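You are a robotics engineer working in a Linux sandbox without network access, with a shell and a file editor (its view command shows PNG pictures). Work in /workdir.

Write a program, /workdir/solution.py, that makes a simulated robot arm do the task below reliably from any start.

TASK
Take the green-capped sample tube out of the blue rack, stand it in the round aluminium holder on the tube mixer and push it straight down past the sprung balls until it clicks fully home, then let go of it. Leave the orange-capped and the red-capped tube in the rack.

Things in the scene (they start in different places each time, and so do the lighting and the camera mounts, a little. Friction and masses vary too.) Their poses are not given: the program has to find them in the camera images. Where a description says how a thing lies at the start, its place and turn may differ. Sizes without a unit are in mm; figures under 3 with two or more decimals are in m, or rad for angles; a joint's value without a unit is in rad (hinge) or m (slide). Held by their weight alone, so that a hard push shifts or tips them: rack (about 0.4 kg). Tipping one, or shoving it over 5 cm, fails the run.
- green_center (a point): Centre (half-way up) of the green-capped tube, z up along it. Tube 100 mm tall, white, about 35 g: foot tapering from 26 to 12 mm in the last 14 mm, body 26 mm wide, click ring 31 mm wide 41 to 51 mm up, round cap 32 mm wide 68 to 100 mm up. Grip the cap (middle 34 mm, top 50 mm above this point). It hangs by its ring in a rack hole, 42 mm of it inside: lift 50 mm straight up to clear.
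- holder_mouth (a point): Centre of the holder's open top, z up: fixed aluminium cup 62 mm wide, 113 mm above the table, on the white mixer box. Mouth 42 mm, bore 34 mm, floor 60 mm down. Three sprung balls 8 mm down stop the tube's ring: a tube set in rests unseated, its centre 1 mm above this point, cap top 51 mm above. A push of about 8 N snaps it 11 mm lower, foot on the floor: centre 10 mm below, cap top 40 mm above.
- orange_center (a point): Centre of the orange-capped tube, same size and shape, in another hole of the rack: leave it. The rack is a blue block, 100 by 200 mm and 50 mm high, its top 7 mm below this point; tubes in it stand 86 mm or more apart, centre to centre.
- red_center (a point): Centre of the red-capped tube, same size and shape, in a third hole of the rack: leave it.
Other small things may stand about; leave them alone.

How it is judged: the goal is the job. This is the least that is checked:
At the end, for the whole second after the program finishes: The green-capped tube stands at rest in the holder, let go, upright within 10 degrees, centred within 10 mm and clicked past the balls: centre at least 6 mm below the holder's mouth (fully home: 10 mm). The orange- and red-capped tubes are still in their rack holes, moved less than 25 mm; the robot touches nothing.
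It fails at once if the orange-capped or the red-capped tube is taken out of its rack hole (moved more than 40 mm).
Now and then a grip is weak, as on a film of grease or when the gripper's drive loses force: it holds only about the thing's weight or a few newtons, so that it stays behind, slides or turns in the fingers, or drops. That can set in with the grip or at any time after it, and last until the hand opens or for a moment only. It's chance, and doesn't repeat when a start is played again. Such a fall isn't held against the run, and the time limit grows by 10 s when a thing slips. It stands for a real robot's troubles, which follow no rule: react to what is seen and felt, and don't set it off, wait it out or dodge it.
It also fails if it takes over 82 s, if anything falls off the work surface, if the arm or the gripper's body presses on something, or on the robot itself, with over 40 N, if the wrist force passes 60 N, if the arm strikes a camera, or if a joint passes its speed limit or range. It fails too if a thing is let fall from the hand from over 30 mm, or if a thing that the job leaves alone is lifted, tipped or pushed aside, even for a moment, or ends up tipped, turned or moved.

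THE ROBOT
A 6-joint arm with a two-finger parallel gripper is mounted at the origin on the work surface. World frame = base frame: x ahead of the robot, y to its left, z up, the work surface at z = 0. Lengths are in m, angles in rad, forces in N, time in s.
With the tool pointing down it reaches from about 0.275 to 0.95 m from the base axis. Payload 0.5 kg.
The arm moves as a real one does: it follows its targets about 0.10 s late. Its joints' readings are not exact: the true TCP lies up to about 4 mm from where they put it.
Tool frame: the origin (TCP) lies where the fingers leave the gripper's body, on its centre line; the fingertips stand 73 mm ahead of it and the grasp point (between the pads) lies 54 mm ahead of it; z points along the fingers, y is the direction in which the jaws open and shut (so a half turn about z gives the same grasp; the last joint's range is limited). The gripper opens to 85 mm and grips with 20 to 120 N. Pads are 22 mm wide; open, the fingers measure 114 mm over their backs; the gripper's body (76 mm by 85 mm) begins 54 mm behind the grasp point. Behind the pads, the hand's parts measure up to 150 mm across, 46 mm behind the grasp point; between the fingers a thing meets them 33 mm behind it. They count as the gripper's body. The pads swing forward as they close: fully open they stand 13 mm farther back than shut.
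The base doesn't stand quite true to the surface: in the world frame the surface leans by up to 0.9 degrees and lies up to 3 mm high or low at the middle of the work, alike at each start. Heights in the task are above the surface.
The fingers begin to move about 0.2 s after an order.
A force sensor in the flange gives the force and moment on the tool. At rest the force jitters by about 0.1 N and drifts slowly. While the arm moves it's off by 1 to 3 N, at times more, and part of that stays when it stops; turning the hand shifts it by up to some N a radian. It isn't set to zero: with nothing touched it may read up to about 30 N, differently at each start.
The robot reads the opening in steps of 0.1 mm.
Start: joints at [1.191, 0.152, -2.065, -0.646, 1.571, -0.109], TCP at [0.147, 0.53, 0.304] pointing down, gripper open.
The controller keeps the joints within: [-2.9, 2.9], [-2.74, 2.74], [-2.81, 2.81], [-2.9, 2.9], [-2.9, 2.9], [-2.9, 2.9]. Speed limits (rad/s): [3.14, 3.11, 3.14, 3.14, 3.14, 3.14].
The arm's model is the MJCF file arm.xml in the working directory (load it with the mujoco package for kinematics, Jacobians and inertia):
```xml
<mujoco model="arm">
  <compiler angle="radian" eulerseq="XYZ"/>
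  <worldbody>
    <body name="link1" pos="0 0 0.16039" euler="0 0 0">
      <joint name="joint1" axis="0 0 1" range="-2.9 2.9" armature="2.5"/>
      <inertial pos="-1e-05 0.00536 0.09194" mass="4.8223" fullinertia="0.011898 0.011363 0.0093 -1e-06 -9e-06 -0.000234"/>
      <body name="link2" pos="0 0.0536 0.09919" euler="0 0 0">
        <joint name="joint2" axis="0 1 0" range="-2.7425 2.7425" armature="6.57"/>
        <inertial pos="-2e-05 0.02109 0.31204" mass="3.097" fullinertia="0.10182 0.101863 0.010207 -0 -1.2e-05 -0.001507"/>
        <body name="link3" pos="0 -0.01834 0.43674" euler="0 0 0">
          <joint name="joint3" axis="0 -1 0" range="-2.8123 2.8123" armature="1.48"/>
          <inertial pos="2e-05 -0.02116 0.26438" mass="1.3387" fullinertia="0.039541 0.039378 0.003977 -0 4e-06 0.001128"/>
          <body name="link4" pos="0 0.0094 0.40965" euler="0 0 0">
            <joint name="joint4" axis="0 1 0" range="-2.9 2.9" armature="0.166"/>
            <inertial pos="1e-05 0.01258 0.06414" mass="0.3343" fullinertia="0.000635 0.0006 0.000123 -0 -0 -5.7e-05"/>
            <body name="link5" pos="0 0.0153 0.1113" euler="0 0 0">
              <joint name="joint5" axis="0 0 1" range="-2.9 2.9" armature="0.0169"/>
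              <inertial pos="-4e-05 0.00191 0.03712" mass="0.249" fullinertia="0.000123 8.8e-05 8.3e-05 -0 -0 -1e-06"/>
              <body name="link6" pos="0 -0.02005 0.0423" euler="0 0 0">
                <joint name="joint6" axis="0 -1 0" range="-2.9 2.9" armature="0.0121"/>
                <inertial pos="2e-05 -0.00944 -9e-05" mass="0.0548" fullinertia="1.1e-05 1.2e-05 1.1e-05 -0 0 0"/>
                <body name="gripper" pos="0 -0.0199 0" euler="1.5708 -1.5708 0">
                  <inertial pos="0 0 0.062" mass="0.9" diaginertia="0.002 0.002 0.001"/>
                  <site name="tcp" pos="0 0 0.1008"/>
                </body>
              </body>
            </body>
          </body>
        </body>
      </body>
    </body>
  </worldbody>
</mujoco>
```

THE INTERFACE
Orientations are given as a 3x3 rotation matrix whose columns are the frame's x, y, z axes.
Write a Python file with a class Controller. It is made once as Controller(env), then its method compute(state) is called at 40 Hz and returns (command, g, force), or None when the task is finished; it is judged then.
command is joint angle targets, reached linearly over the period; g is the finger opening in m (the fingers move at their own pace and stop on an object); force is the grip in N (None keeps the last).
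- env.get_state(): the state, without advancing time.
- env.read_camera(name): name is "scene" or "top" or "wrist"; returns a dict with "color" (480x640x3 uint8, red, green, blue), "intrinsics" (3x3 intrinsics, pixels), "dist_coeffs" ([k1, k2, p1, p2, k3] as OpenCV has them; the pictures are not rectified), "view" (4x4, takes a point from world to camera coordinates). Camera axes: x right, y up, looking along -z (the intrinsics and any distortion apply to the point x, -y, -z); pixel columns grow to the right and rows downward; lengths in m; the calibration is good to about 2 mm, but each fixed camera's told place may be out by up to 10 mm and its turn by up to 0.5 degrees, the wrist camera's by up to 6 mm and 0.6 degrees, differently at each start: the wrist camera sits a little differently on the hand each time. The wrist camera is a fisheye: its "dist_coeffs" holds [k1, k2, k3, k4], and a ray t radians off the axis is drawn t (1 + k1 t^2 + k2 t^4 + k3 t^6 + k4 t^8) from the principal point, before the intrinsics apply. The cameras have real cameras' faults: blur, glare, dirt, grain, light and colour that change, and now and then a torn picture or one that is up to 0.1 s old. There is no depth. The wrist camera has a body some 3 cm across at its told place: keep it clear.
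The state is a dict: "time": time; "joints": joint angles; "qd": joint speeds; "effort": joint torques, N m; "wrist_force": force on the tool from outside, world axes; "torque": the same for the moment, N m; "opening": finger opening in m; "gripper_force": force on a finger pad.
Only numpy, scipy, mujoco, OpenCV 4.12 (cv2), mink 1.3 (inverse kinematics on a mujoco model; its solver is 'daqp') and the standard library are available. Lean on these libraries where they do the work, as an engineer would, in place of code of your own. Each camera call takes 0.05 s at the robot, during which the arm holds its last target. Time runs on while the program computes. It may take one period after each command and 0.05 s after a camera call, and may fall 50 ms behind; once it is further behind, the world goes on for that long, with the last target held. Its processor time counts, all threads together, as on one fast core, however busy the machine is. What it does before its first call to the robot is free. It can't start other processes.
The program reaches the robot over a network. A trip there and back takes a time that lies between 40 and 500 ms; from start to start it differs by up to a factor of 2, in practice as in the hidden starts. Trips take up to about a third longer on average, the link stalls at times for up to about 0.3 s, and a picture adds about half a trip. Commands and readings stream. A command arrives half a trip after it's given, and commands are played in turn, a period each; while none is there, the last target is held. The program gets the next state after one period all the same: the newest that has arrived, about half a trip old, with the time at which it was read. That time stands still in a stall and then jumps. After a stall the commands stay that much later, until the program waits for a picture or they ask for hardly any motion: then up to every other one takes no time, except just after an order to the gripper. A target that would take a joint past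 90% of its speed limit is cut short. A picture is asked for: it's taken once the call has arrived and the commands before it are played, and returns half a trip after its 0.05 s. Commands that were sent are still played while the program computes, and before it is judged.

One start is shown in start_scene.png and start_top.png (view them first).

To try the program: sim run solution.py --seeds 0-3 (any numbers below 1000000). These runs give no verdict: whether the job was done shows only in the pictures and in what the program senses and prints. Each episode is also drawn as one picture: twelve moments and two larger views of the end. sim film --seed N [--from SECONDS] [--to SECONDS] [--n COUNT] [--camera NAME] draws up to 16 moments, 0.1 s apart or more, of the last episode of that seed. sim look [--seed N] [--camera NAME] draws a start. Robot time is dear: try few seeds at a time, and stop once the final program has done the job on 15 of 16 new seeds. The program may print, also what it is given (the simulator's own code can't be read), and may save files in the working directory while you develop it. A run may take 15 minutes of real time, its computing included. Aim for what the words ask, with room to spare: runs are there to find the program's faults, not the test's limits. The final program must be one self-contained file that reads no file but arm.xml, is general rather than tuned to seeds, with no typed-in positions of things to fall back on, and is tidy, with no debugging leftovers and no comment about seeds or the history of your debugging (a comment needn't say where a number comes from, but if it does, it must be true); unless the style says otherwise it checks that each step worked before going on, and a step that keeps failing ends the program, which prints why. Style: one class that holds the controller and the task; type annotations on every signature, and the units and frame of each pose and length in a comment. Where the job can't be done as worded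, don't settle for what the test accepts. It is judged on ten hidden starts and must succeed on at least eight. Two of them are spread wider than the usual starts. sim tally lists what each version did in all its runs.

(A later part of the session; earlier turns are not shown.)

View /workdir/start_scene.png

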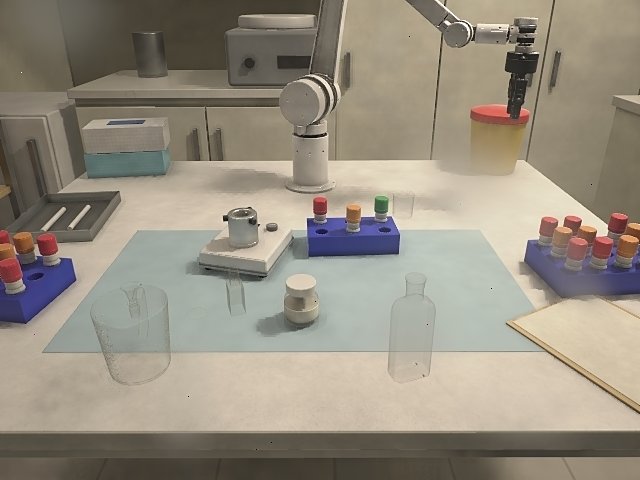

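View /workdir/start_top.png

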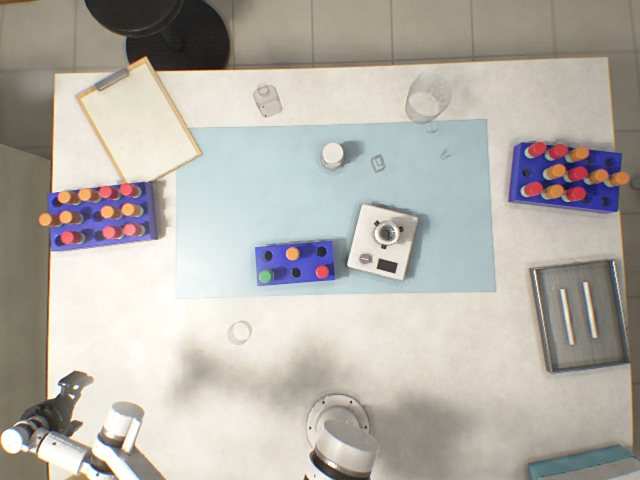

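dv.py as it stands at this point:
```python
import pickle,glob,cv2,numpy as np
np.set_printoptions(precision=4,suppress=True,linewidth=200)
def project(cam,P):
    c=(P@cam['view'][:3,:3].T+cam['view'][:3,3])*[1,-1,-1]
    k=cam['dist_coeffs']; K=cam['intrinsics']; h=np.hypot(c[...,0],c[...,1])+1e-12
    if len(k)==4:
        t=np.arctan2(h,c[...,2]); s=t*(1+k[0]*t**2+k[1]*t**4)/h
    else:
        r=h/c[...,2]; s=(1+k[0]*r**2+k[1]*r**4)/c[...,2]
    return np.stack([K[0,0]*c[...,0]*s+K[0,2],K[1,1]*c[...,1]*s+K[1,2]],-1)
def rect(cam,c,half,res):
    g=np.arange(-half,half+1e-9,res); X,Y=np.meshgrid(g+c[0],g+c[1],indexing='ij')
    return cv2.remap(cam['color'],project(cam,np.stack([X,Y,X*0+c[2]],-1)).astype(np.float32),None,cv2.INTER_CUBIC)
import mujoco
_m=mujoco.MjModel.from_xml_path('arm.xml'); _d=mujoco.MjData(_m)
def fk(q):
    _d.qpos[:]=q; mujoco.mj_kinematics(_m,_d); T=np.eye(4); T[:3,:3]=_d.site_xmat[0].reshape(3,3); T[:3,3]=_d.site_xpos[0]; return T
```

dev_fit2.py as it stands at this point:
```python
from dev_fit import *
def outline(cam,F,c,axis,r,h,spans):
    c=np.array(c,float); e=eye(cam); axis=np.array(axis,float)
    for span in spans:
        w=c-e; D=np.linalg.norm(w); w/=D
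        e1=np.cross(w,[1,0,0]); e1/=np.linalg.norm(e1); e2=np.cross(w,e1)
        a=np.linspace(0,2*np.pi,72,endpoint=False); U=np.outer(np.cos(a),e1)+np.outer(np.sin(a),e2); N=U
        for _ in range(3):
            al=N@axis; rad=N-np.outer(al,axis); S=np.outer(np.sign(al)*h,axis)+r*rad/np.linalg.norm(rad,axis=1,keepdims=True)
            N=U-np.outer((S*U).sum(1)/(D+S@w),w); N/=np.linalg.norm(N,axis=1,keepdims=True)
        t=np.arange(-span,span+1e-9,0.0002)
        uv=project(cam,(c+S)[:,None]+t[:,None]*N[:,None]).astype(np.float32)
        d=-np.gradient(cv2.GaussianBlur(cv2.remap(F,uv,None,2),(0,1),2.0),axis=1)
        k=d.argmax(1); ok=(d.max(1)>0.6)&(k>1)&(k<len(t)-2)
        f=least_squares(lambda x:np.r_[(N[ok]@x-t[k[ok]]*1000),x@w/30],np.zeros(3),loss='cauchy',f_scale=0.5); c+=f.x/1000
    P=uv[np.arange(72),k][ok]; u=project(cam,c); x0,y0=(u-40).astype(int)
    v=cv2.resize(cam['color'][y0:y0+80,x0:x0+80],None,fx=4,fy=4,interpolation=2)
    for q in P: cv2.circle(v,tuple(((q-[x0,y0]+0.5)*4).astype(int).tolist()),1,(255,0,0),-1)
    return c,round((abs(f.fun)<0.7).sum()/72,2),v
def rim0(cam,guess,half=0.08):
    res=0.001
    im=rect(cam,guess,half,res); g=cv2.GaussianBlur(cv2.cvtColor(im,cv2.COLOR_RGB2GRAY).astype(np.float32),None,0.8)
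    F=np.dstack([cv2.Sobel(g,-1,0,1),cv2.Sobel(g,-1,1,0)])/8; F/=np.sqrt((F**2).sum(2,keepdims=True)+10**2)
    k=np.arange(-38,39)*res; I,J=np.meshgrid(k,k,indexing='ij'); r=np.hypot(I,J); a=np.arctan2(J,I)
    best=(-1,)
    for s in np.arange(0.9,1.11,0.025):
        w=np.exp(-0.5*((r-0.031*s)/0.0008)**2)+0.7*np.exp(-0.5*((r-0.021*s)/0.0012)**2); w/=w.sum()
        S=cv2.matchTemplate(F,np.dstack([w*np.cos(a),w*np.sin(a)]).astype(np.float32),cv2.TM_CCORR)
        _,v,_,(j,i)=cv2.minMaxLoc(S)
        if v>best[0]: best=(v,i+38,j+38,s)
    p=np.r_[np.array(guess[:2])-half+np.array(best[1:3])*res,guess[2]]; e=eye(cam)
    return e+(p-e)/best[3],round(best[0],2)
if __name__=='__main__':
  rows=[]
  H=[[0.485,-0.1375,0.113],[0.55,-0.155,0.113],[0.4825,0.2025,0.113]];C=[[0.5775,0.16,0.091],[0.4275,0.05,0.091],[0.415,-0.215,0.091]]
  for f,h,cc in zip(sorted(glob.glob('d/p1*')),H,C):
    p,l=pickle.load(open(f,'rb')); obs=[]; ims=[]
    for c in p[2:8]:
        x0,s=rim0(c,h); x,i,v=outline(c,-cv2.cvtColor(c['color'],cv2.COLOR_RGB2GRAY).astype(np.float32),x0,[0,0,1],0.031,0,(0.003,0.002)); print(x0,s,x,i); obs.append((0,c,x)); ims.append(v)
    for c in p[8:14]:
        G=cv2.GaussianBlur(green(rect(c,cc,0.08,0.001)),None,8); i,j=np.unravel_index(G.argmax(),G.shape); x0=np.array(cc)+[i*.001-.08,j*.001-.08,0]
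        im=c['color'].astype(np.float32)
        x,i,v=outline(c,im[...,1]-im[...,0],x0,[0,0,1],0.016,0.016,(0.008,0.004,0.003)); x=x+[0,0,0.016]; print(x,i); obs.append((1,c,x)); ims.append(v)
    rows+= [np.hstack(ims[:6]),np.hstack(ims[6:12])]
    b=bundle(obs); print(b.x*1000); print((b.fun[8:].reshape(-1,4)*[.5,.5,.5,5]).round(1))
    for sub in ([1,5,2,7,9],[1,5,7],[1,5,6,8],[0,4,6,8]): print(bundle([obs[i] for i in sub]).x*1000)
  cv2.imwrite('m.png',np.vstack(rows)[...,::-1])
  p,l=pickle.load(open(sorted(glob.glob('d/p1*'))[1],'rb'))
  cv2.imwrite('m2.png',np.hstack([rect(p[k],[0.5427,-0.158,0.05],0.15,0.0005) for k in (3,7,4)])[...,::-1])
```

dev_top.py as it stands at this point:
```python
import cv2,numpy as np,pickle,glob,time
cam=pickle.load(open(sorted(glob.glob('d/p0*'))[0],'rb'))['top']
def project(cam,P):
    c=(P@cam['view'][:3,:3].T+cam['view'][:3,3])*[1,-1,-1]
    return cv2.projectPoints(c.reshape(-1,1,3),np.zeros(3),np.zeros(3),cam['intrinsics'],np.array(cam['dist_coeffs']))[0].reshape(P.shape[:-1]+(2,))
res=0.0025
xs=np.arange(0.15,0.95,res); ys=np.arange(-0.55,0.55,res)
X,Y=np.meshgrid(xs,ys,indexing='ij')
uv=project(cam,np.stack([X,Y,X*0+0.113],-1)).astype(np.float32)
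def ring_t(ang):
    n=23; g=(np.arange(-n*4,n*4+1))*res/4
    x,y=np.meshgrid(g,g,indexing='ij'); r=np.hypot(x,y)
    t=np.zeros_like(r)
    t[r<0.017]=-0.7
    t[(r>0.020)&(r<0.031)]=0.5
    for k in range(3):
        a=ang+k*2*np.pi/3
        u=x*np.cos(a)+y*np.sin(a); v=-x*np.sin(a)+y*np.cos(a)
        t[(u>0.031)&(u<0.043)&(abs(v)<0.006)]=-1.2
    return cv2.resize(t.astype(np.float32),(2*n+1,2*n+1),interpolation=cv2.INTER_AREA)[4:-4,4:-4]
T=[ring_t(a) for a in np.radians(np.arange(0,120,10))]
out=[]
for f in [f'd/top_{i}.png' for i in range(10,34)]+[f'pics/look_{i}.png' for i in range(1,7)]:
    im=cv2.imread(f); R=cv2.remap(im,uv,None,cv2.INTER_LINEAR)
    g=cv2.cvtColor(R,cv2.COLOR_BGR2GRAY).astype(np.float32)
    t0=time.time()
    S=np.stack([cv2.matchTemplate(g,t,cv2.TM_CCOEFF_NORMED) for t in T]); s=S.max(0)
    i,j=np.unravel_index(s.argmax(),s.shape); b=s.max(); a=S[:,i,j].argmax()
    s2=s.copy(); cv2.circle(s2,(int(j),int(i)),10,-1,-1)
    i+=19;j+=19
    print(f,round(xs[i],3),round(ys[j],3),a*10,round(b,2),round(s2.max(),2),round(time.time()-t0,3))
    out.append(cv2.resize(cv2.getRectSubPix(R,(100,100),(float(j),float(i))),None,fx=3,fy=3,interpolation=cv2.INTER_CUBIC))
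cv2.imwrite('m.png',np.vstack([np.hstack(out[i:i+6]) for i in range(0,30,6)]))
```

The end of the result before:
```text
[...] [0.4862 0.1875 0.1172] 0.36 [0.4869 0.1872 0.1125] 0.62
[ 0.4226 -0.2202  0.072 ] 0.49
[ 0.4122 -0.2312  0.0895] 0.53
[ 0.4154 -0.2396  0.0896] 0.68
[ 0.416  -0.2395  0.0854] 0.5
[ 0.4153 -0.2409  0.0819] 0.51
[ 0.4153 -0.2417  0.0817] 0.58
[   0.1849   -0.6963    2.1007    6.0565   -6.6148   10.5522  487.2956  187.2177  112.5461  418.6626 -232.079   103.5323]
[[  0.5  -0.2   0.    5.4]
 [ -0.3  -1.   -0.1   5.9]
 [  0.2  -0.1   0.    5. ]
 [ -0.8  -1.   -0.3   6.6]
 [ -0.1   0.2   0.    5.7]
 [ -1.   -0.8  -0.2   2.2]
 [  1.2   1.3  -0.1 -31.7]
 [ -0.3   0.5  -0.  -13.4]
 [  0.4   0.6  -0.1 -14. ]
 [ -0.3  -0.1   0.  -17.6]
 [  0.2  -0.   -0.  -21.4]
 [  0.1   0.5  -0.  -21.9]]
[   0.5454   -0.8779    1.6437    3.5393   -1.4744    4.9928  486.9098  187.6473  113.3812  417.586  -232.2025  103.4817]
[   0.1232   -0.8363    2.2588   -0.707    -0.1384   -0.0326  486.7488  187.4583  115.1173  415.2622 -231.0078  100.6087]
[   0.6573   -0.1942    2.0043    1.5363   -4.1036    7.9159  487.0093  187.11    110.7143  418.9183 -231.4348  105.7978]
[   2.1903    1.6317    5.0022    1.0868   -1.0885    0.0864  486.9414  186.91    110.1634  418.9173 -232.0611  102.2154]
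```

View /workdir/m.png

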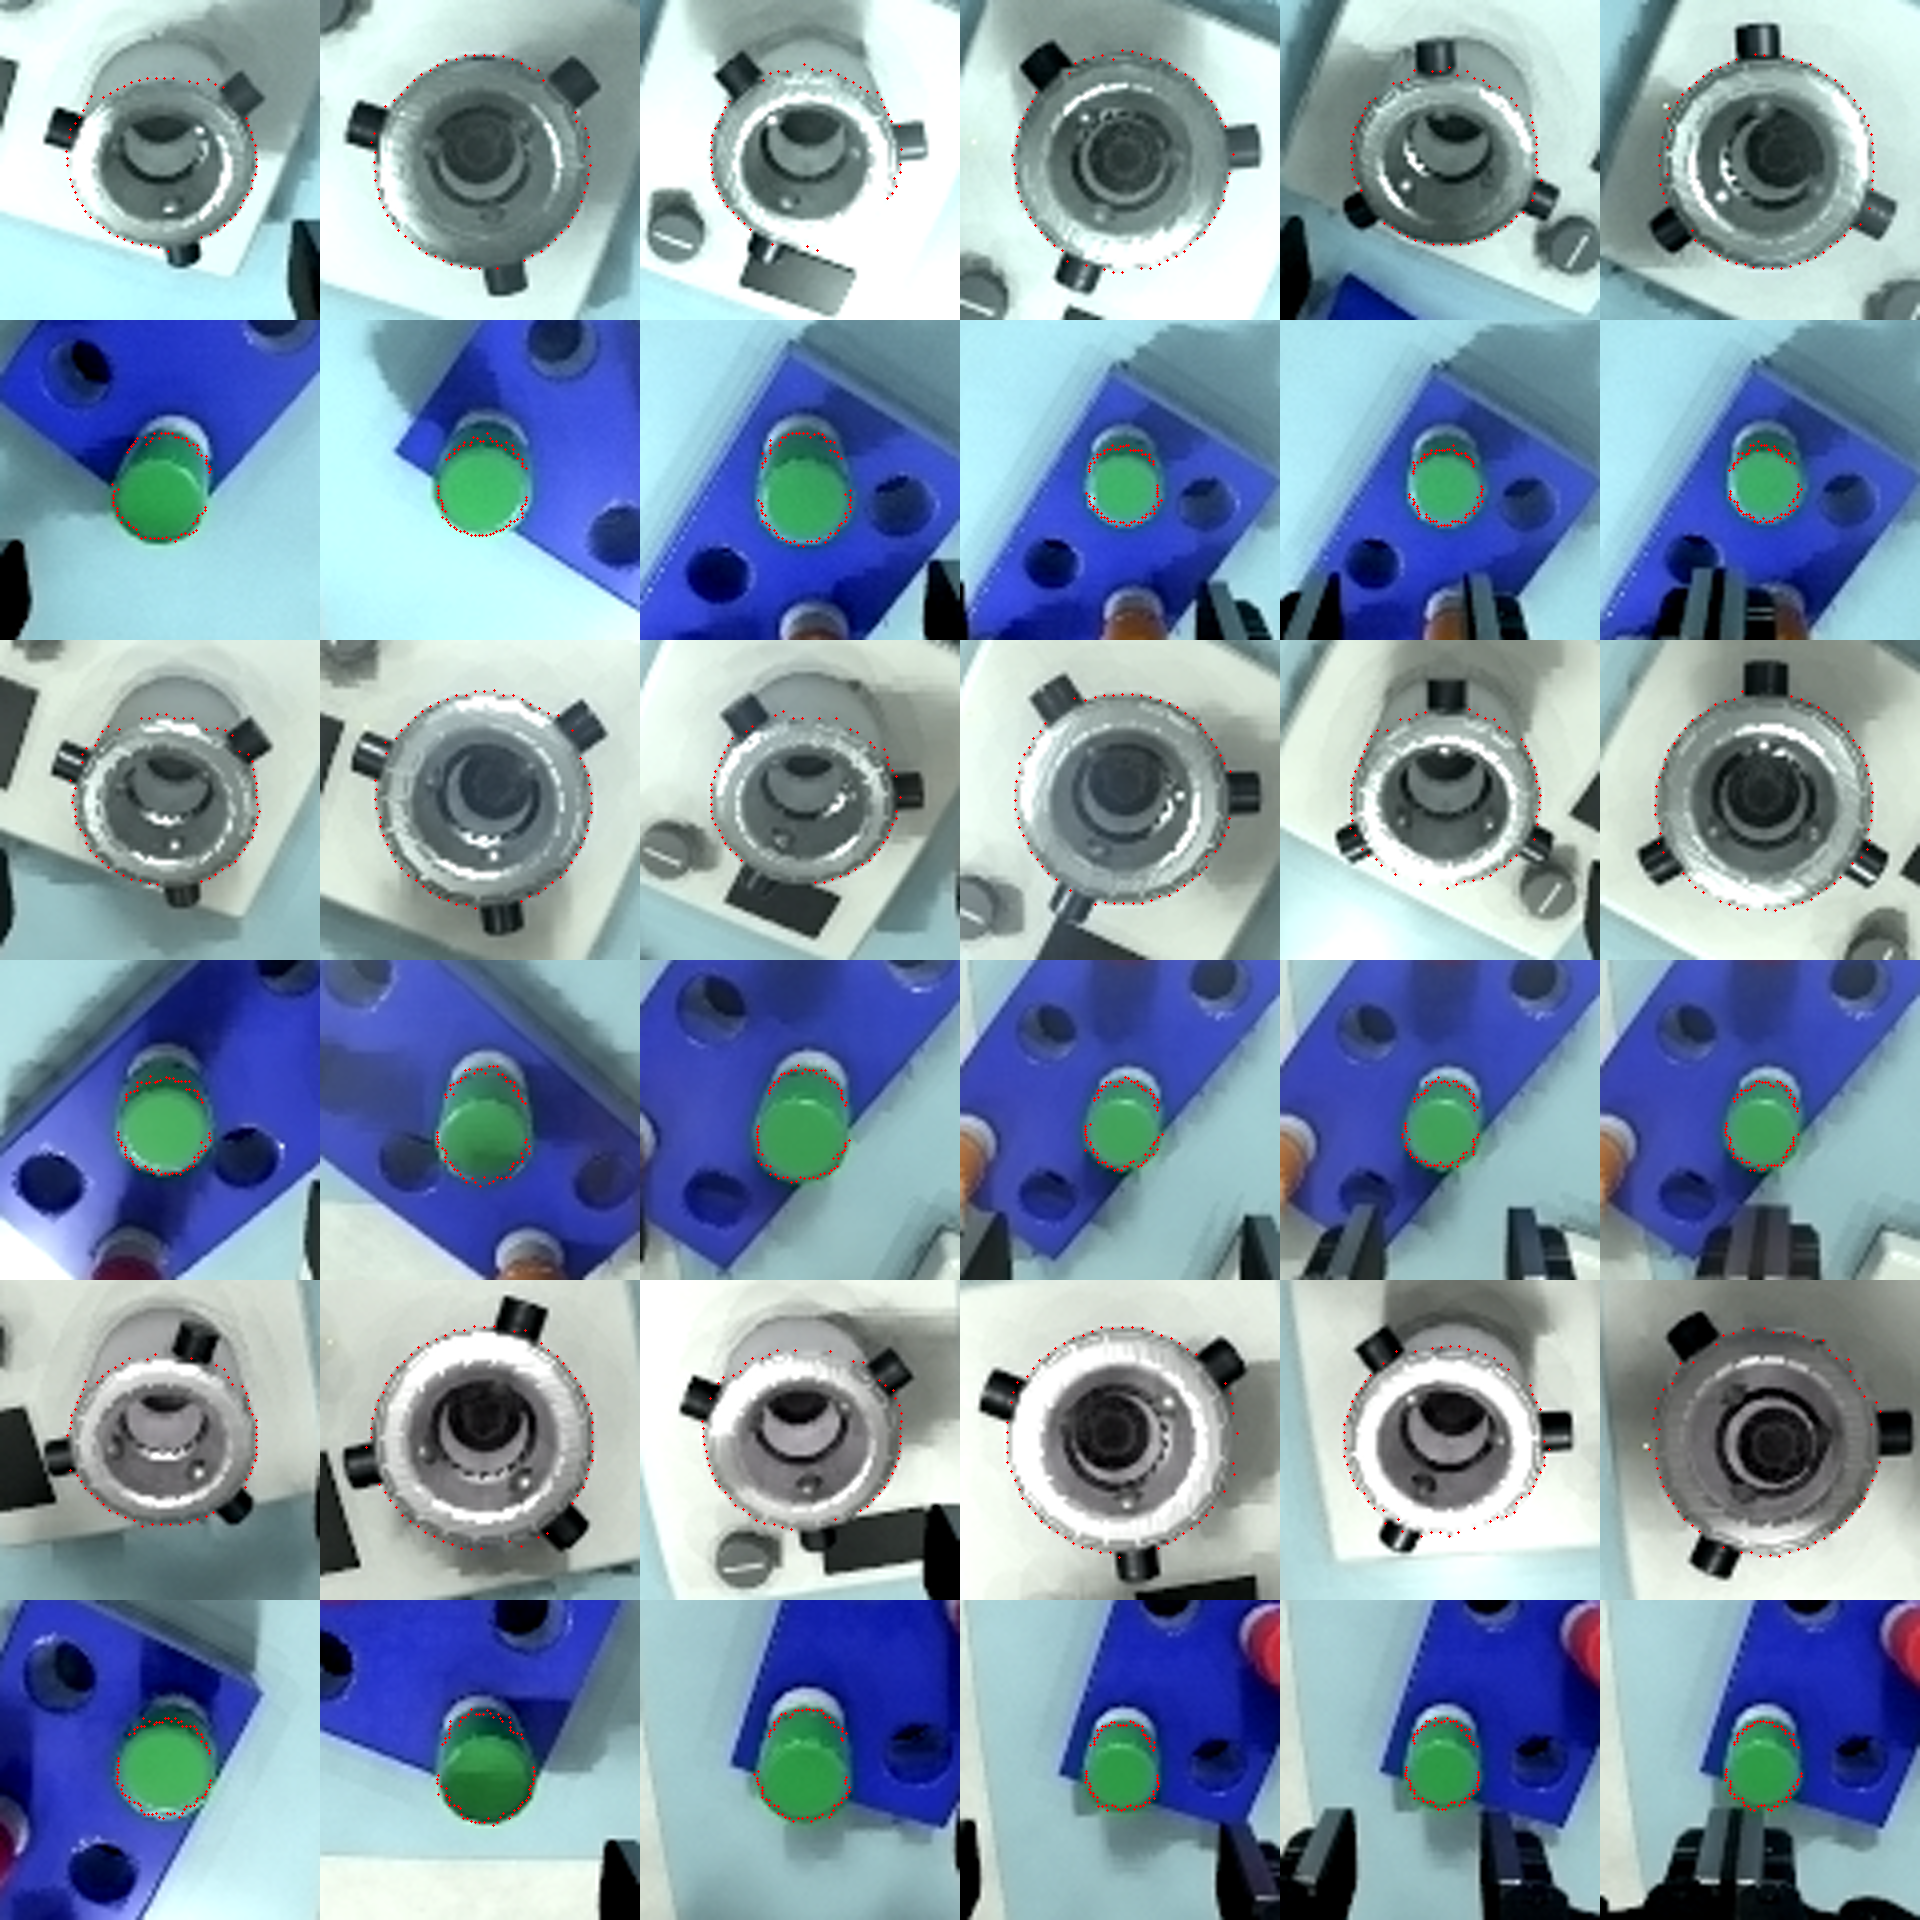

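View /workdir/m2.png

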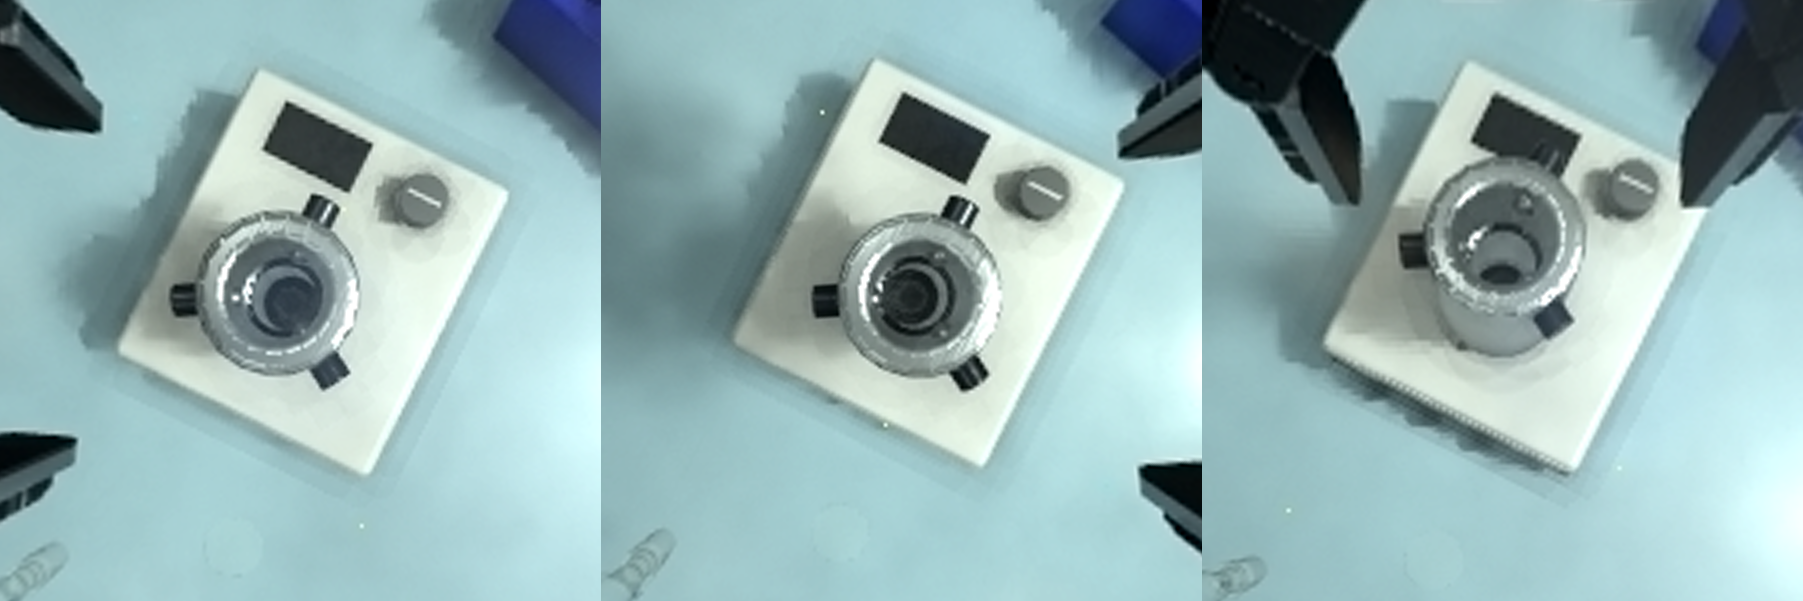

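```bash
cd /workdir; python - <<'E'
s=open('dev_fit2.py').read()
s=s.replace("""        d=-np.gradient(cv2.GaussianBlur(cv2.remap(F,uv,None,2),(0,1),2.0),axis=1)
""","""        rgb=cv2.GaussianBlur(cv2.remap(cam['color'].astype(np.float32),uv,None,2),(0,1),2.0)
        d=np.gradient(rgb@[0.3,0.59,0.11],axis=1)
        if h:
            hue=(rgb[...,1]-rgb[...,0])/(rgb[...,1]+rgb[...,0]+60)
            hue=cv2.GaussianBlur(hue,(0,1),3.0)
            d=-np.gradient(hue,axis=1)*100*(abs(d)+1)
""").replace("0.016,0.016,(0.008,0.004,0.003)","0.016,0.015,(0.008,0.004,0.003)")
open('dev_fit2.py','w').write(s)
E
python dev_fit2.py | grep -v '^\[ 0.[45].*\] 0.*\[' 
cat > dev_top2.py <<'E'
from dv import *
import time
cam=pickle.load(open(sorted(glob.glob('d/p0*'))[0],'rb'))['top']
res=0.003
def templ(yaw):
    g=np.arange(-127.5,128)*res/4*1.0
    g=(np.arange(81*3)-121)*res/3
    x,y=np.meshgrid(g,g,indexing='ij'); z=(x+1j*y)*np.exp(-1j*yaw); r=abs(z)
    ring=0.5*((r>0.02)&(r<0.031))-0.7*(r<0.017)-1.2*((r>0.031)&(r<0.043)&(abs((np.angle(z)+np.pi/3)%(2*np.pi/3)-np.pi/3)<0.16))
    box=0.3*((abs(z.real-0.02)<0.08)&(abs(z.imag)<0.07))-1.0*((abs(z.real-0.076)<0.014)&(abs(z.imag-0.024)<0.025))-0.6*(abs(z-(0.076-0.035j))<0.014)
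    return [cv2.resize(t.astype(np.float32),(81,81),interpolation=cv2.INTER_AREA) for t in (ring,box)]
def bp(g): return g-cv2.GaussianBlur(g,None,6)
Y=np.radians(np.arange(0,360,10)); T=[[bp(a)[24:-24,24:-24],bp(b)] for a,b in map(templ,Y)]
fs=[f'd/top_{i}.png' for i in range(10,34)]+[f'pics/look_{i}.png' for i in range(1,7)]
for f in fs:
    cam['color']=cv2.imread(f)[...,::-1].copy(); t0=time.time()
    g=[bp(cv2.cvtColor(rect(cam,[0.55,0,z],0.54,res),cv2.COLOR_RGB2GRAY).astype(np.float32))[40:-40] for z in (0.113,0.05)]
    A=[cv2.matchTemplate(g[0][24:-24,24:-24],t[0],5) for t in T[:12]]
    S=np.stack([A[k%12]+cv2.matchTemplate(g[1],t[1],5) for k,t in enumerate(T)])/2; s=S.max(0)
    i,j=np.unravel_index(s.argmax(),s.shape); s2=s.copy(); cv2.circle(s2,(int(j),int(i)),10,-1,-1)
    G=cv2.GaussianBlur((lambda im:(im[...,1]-np.maximum(im[...,0],im[...,2]))/(im[...,1]+25))(rect(cam,[0.55,0,0.1],0.54,res).astype(np.float32)),None,2)[80:-80,20:-20]
    a,b=np.unravel_index(G.argmax(),G.shape); G2=G.copy(); cv2.circle(G2,(int(b),int(a)),12,-1,-1)
    print(f,round(0.01+(i+80)*res,3),round(-0.54+(j+40)*res,3),S[:,i,j].argmax()*10,s.max().round(2),s2.max().round(2),round(time.time()-t0,3),G.max().round(2),G2.max().round(2))
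E
python dev_top2.py
```

View /workdir/m.png

```text
[0.5905 0.1696 0.0997] 0.83
[0.5845 0.162  0.0974] 0.71
[0.5936 0.1544 0.0938] 0.57
[0.5957 0.1521 0.0846] 0.53
[0.5924 0.1607 0.1197] 0.69
[0.5924 0.1609 0.1203] 0.72
[  -1.763     2.6072    3.4079    7.9678    0.0191    5.5868  497.6741 -138.6249  108.7841  592.0713  162.7653  106.7385]
[[  0.3  -0.5   0.1   4. ]
 [ -0.3   0.1  -0.    0.9]
 [  0.1   0.2  -0.    0.6]
 [ -0.4  -0.1  -0.    1.8]
 [  0.2  -0.2  -0.    2. ]
 [ -0.2   0.1   0.    1.8]
 [ -0.1  -0.1   0.   -5.6]
 [  0.6   0.1  -0.   -7.8]
 [  0.   -1.1   0.1 -11.5]
 [ -1.8  -1.4  -0.  -20.8]
 [  0.8   1.5  -0.   15.2]
 [  0.8   1.5  -0.   15.8]]
[  -1.6062    3.7261    3.6459    2.7831    3.6165    0.7011  497.7301 -138.4418  109.5508  592.6074  163.8464  106.1962]
[  -2.0964    3.3867    3.5723    1.7241    1.0726    0.1475  497.5113 -138.6633  111.6911  590.5661  164.1201  103.9572]
[  -1.9928    3.5825    3.4988    2.1964   -0.3691    2.6921  497.598  -138.6504  110.515   592.1364  163.2872  105.329 ]
[  -1.386     3.3289    3.4787    1.5906    0.7093   -0.1801  497.6104 -138.5037  109.6807  592.092   163.2134  106.0811]
[0.4199 0.052  0.1122] 0.71
[0.4113 0.0481 0.0929] 0.54
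[0.4205 0.0434 0.1052] 0.6
[0.4211 0.0453 0.1117] 0.64
[0.4211 0.0453 0.1108] 0.65
[0.4209 0.0449 0.1107] 0.67
[  -1.874     3.2385    2.195     3.2818   -5.5683    6.3722  542.9687 -158.0792  109.2307  420.8554   48.6688  108.6259]
[[  0.3  -0.4   0.    1.9]
 [ -0.2   0.2   0.1   0.8]
 [  0.2  -0.3   0.    2.1]
 [ -0.6  -0.    0.    1.5]
 [  0.3   0.2  -0.    2.3]
 [ -0.5   0.1   0.    1.8]
 [ -0.1   1.   -0.1   4.5]
 [ -0.4  -1.5   0.2 -15.7]
 [  0.4  -0.1  -0.   -2.8]
 [  0.2   0.3  -0.    4.1]
 [  0.2   0.   -0.    3.2]
 [  0.3   0.4  -0.    3. ]]
[  -1.4114    3.0539    3.1897    3.2395   -3.3984    4.941   542.9141 -158.0745  109.757   420.6056   47.8898  106.3366]
[  -1.4148    2.9808    3.8798    1.2327    0.7456    0.0836  542.8624 -158.0485  112.8855  418.4467   49.4986  102.0328]
[  -1.2414    3.6258    1.251     2.0448   -0.9985    4.0601  542.8901 -158.0971  110.5894  420.6722   49.2841  109.0727]
[  -0.5018    3.1138    0.8323    1.5178    0.2156   -0.1166  543.0285 -157.6888  110.0013  420.7136   49.27    110.1661]
[0.4851 0.1927 0.1217] 0.49 [0.4852 0.1889 0.1157] 0.68
[0.4866 0.1892 0.1172] 0.48 [0.4867 0.1883 0.1161] 0.76
[0.4892 0.1896 0.1174] 0.41 [0.4881 0.1892 0.1155] 0.57
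[0.488  0.1879 0.1211] 0.44 [0.4876 0.1876 0.1169] 0.75
[0.4883 0.1861 0.1174] 0.47 [0.4883 0.1866 0.1162] 0.62
[0.4862 0.1875 0.1172] 0.36 [0.4869 0.1872 0.1127] 0.64
[ 0.4205 -0.2321  0.1062] 0.42
[ 0.4173 -0.231   0.1016] 0.78
[ 0.4169 -0.2333  0.1038] 0.74
[ 0.4178 -0.2322  0.1062] 0.62
[ 0.4172 -0.2335  0.1028] 0.57
[ 0.4182 -0.2317  0.1081] 0.58
[   0.4468   -0.471    -0.3152    1.5615   -3.3639    9.8399  487.0005  187.5344  113.5496  419.1575 -232.1474  106.7378]
[[ 0.5 -0.1 -0.   2.1]
 [-0.4 -0.   0.   2.4]
 [ 0.4 -0.3  0.   1.9]
 [-0.7 -0.2 -0.1  3.2]
 [ 0.3  0.1 -0.   2.5]
 [-0.7  0.   0.1 -1. ]
 [ 0.2  0.1 -0.  -0.9]
 [ 0.1 -0.1  0.  -5.8]
 [ 0.6 -0.1 -0.  -3.6]
 [-0.2  0.1 -0.  -0.9]
 [ 0.3  0.  -0.  -4.6]
 [-0.5  0.2 -0.   1.1]]
[   0.2274   -0.4748    0.0073    1.4399   -3.0068    4.5424  486.8831  187.7298  113.0307  419.009  -231.9396  106.7888]
[   0.1064   -0.4382    0.431    -0.2943   -0.0719   -0.0103  486.7365  187.5222  114.1032  418.0213 -231.0095  104.9386]
[   0.401    -0.2427    0.115    -0.0636   -3.1404    5.851   486.8566  187.4154  112.5861  418.8871 -232.0504  107.0984]
[   1.5119   -0.1942   -0.2438   -0.1481   -0.8412    0.0857  486.7373  187.5861  113.6657  418.7775 -232.124   106.6451]
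d/top_10.png 0.559 -0.21 200 0.62 0.32 0.116 0.31 0.0
d/top_11.png 0.502 -0.159 160 0.66 0.37 0.11 0.26 0.02
d/top_12.png 0.499 0.228 160 0.6 0.33 0.099 0.32 0.01
d/top_13.png 0.556 0.207 150 0.54 0.3 0.098 0.31 0.02
d/top_14.png 0.574 0.168 190 0.63 0.33 0.106 0.26 0.02
d/top_15.png 0.556 -0.237 170 0.61 0.29 0.107 0.31 0.02
d/top_16.png 0.511 0.15 200 0.58 0.35 0.104 0.31 0.02
d/top_17.png 0.517 -0.216 190 0.59 0.38 0.098 0.34 0.01
d/top_18.png 0.538 0.177 180 0.55 0.37 0.1 0.3 0.0
d/top_19.png 0.505 0.225 180 0.62 0.41 0.104 0.31 0.0
d/top_20.png 0.511 0.183 210 0.63 0.32 0.103 0.23 0.02
d/top_21.png 0.544 -0.12 160 0.59 0.33 0.107 0.33 0.01
d/top_22.png 0.511 0.132 200 0.56 0.27 0.106 0.32 0.01
d/top_23.png 0.571 -0.153 160 0.6 0.27 0.105 0.32 0.04
d/top_24.png 0.505 0.147 160 0.57 0.34 0.106 0.39 0.06
d/top_25.png 0.517 -0.216 200 0.59 0.26 0.101 0.3 0.01
d/top_26.png 0.574 -0.189 160 0.65 0.36 0.101 0.27 -0.02
d/top_27.png 0.562 0.138 160 0.57 0.25 0.109 0.34 0.03
d/top_28.png 0.481 -0.219 210 0.57 0.27 0.107 0.32 0.02
d/top_29.png 0.508 -0.258 180 0.56 0.32 0.098 0.37 0.05
d/top_30.png 0.562 -0.15 160 0.61 0.34 0.101 0.32 0.0
d/top_31.png 0.547 0.144 160 0.61 0.34 0.108 0.32 0.01
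d/top_32.png 0.502 0.186 190 0.55 0.32 0.102 0.34 0.04
d/top_33.png 0.538 0.171 180 0.61 0.38 0.098 0.34 0.02
pics/look_1.png 0.511 0.219 180 0.55 0.35 0.096 0.28 0.03
pics/look_2.png 0.55 -0.156 150 0.53 0.32 0.101 0.35 0.03
pics/look_3.png 0.505 0.126 160 0.59 0.29 0.109 0.34 0.03
pics/look_4.png 0.541 -0.21 160 0.6 0.36 0.1 0.34 0.03
pics/look_5.png 0.553 0.213 160 0.53 0.32 0.1 0.28 -0.0
pics/look_6.png 0.58 -0.168 170 0.63 0.34 0.106 0.31 0.01
```

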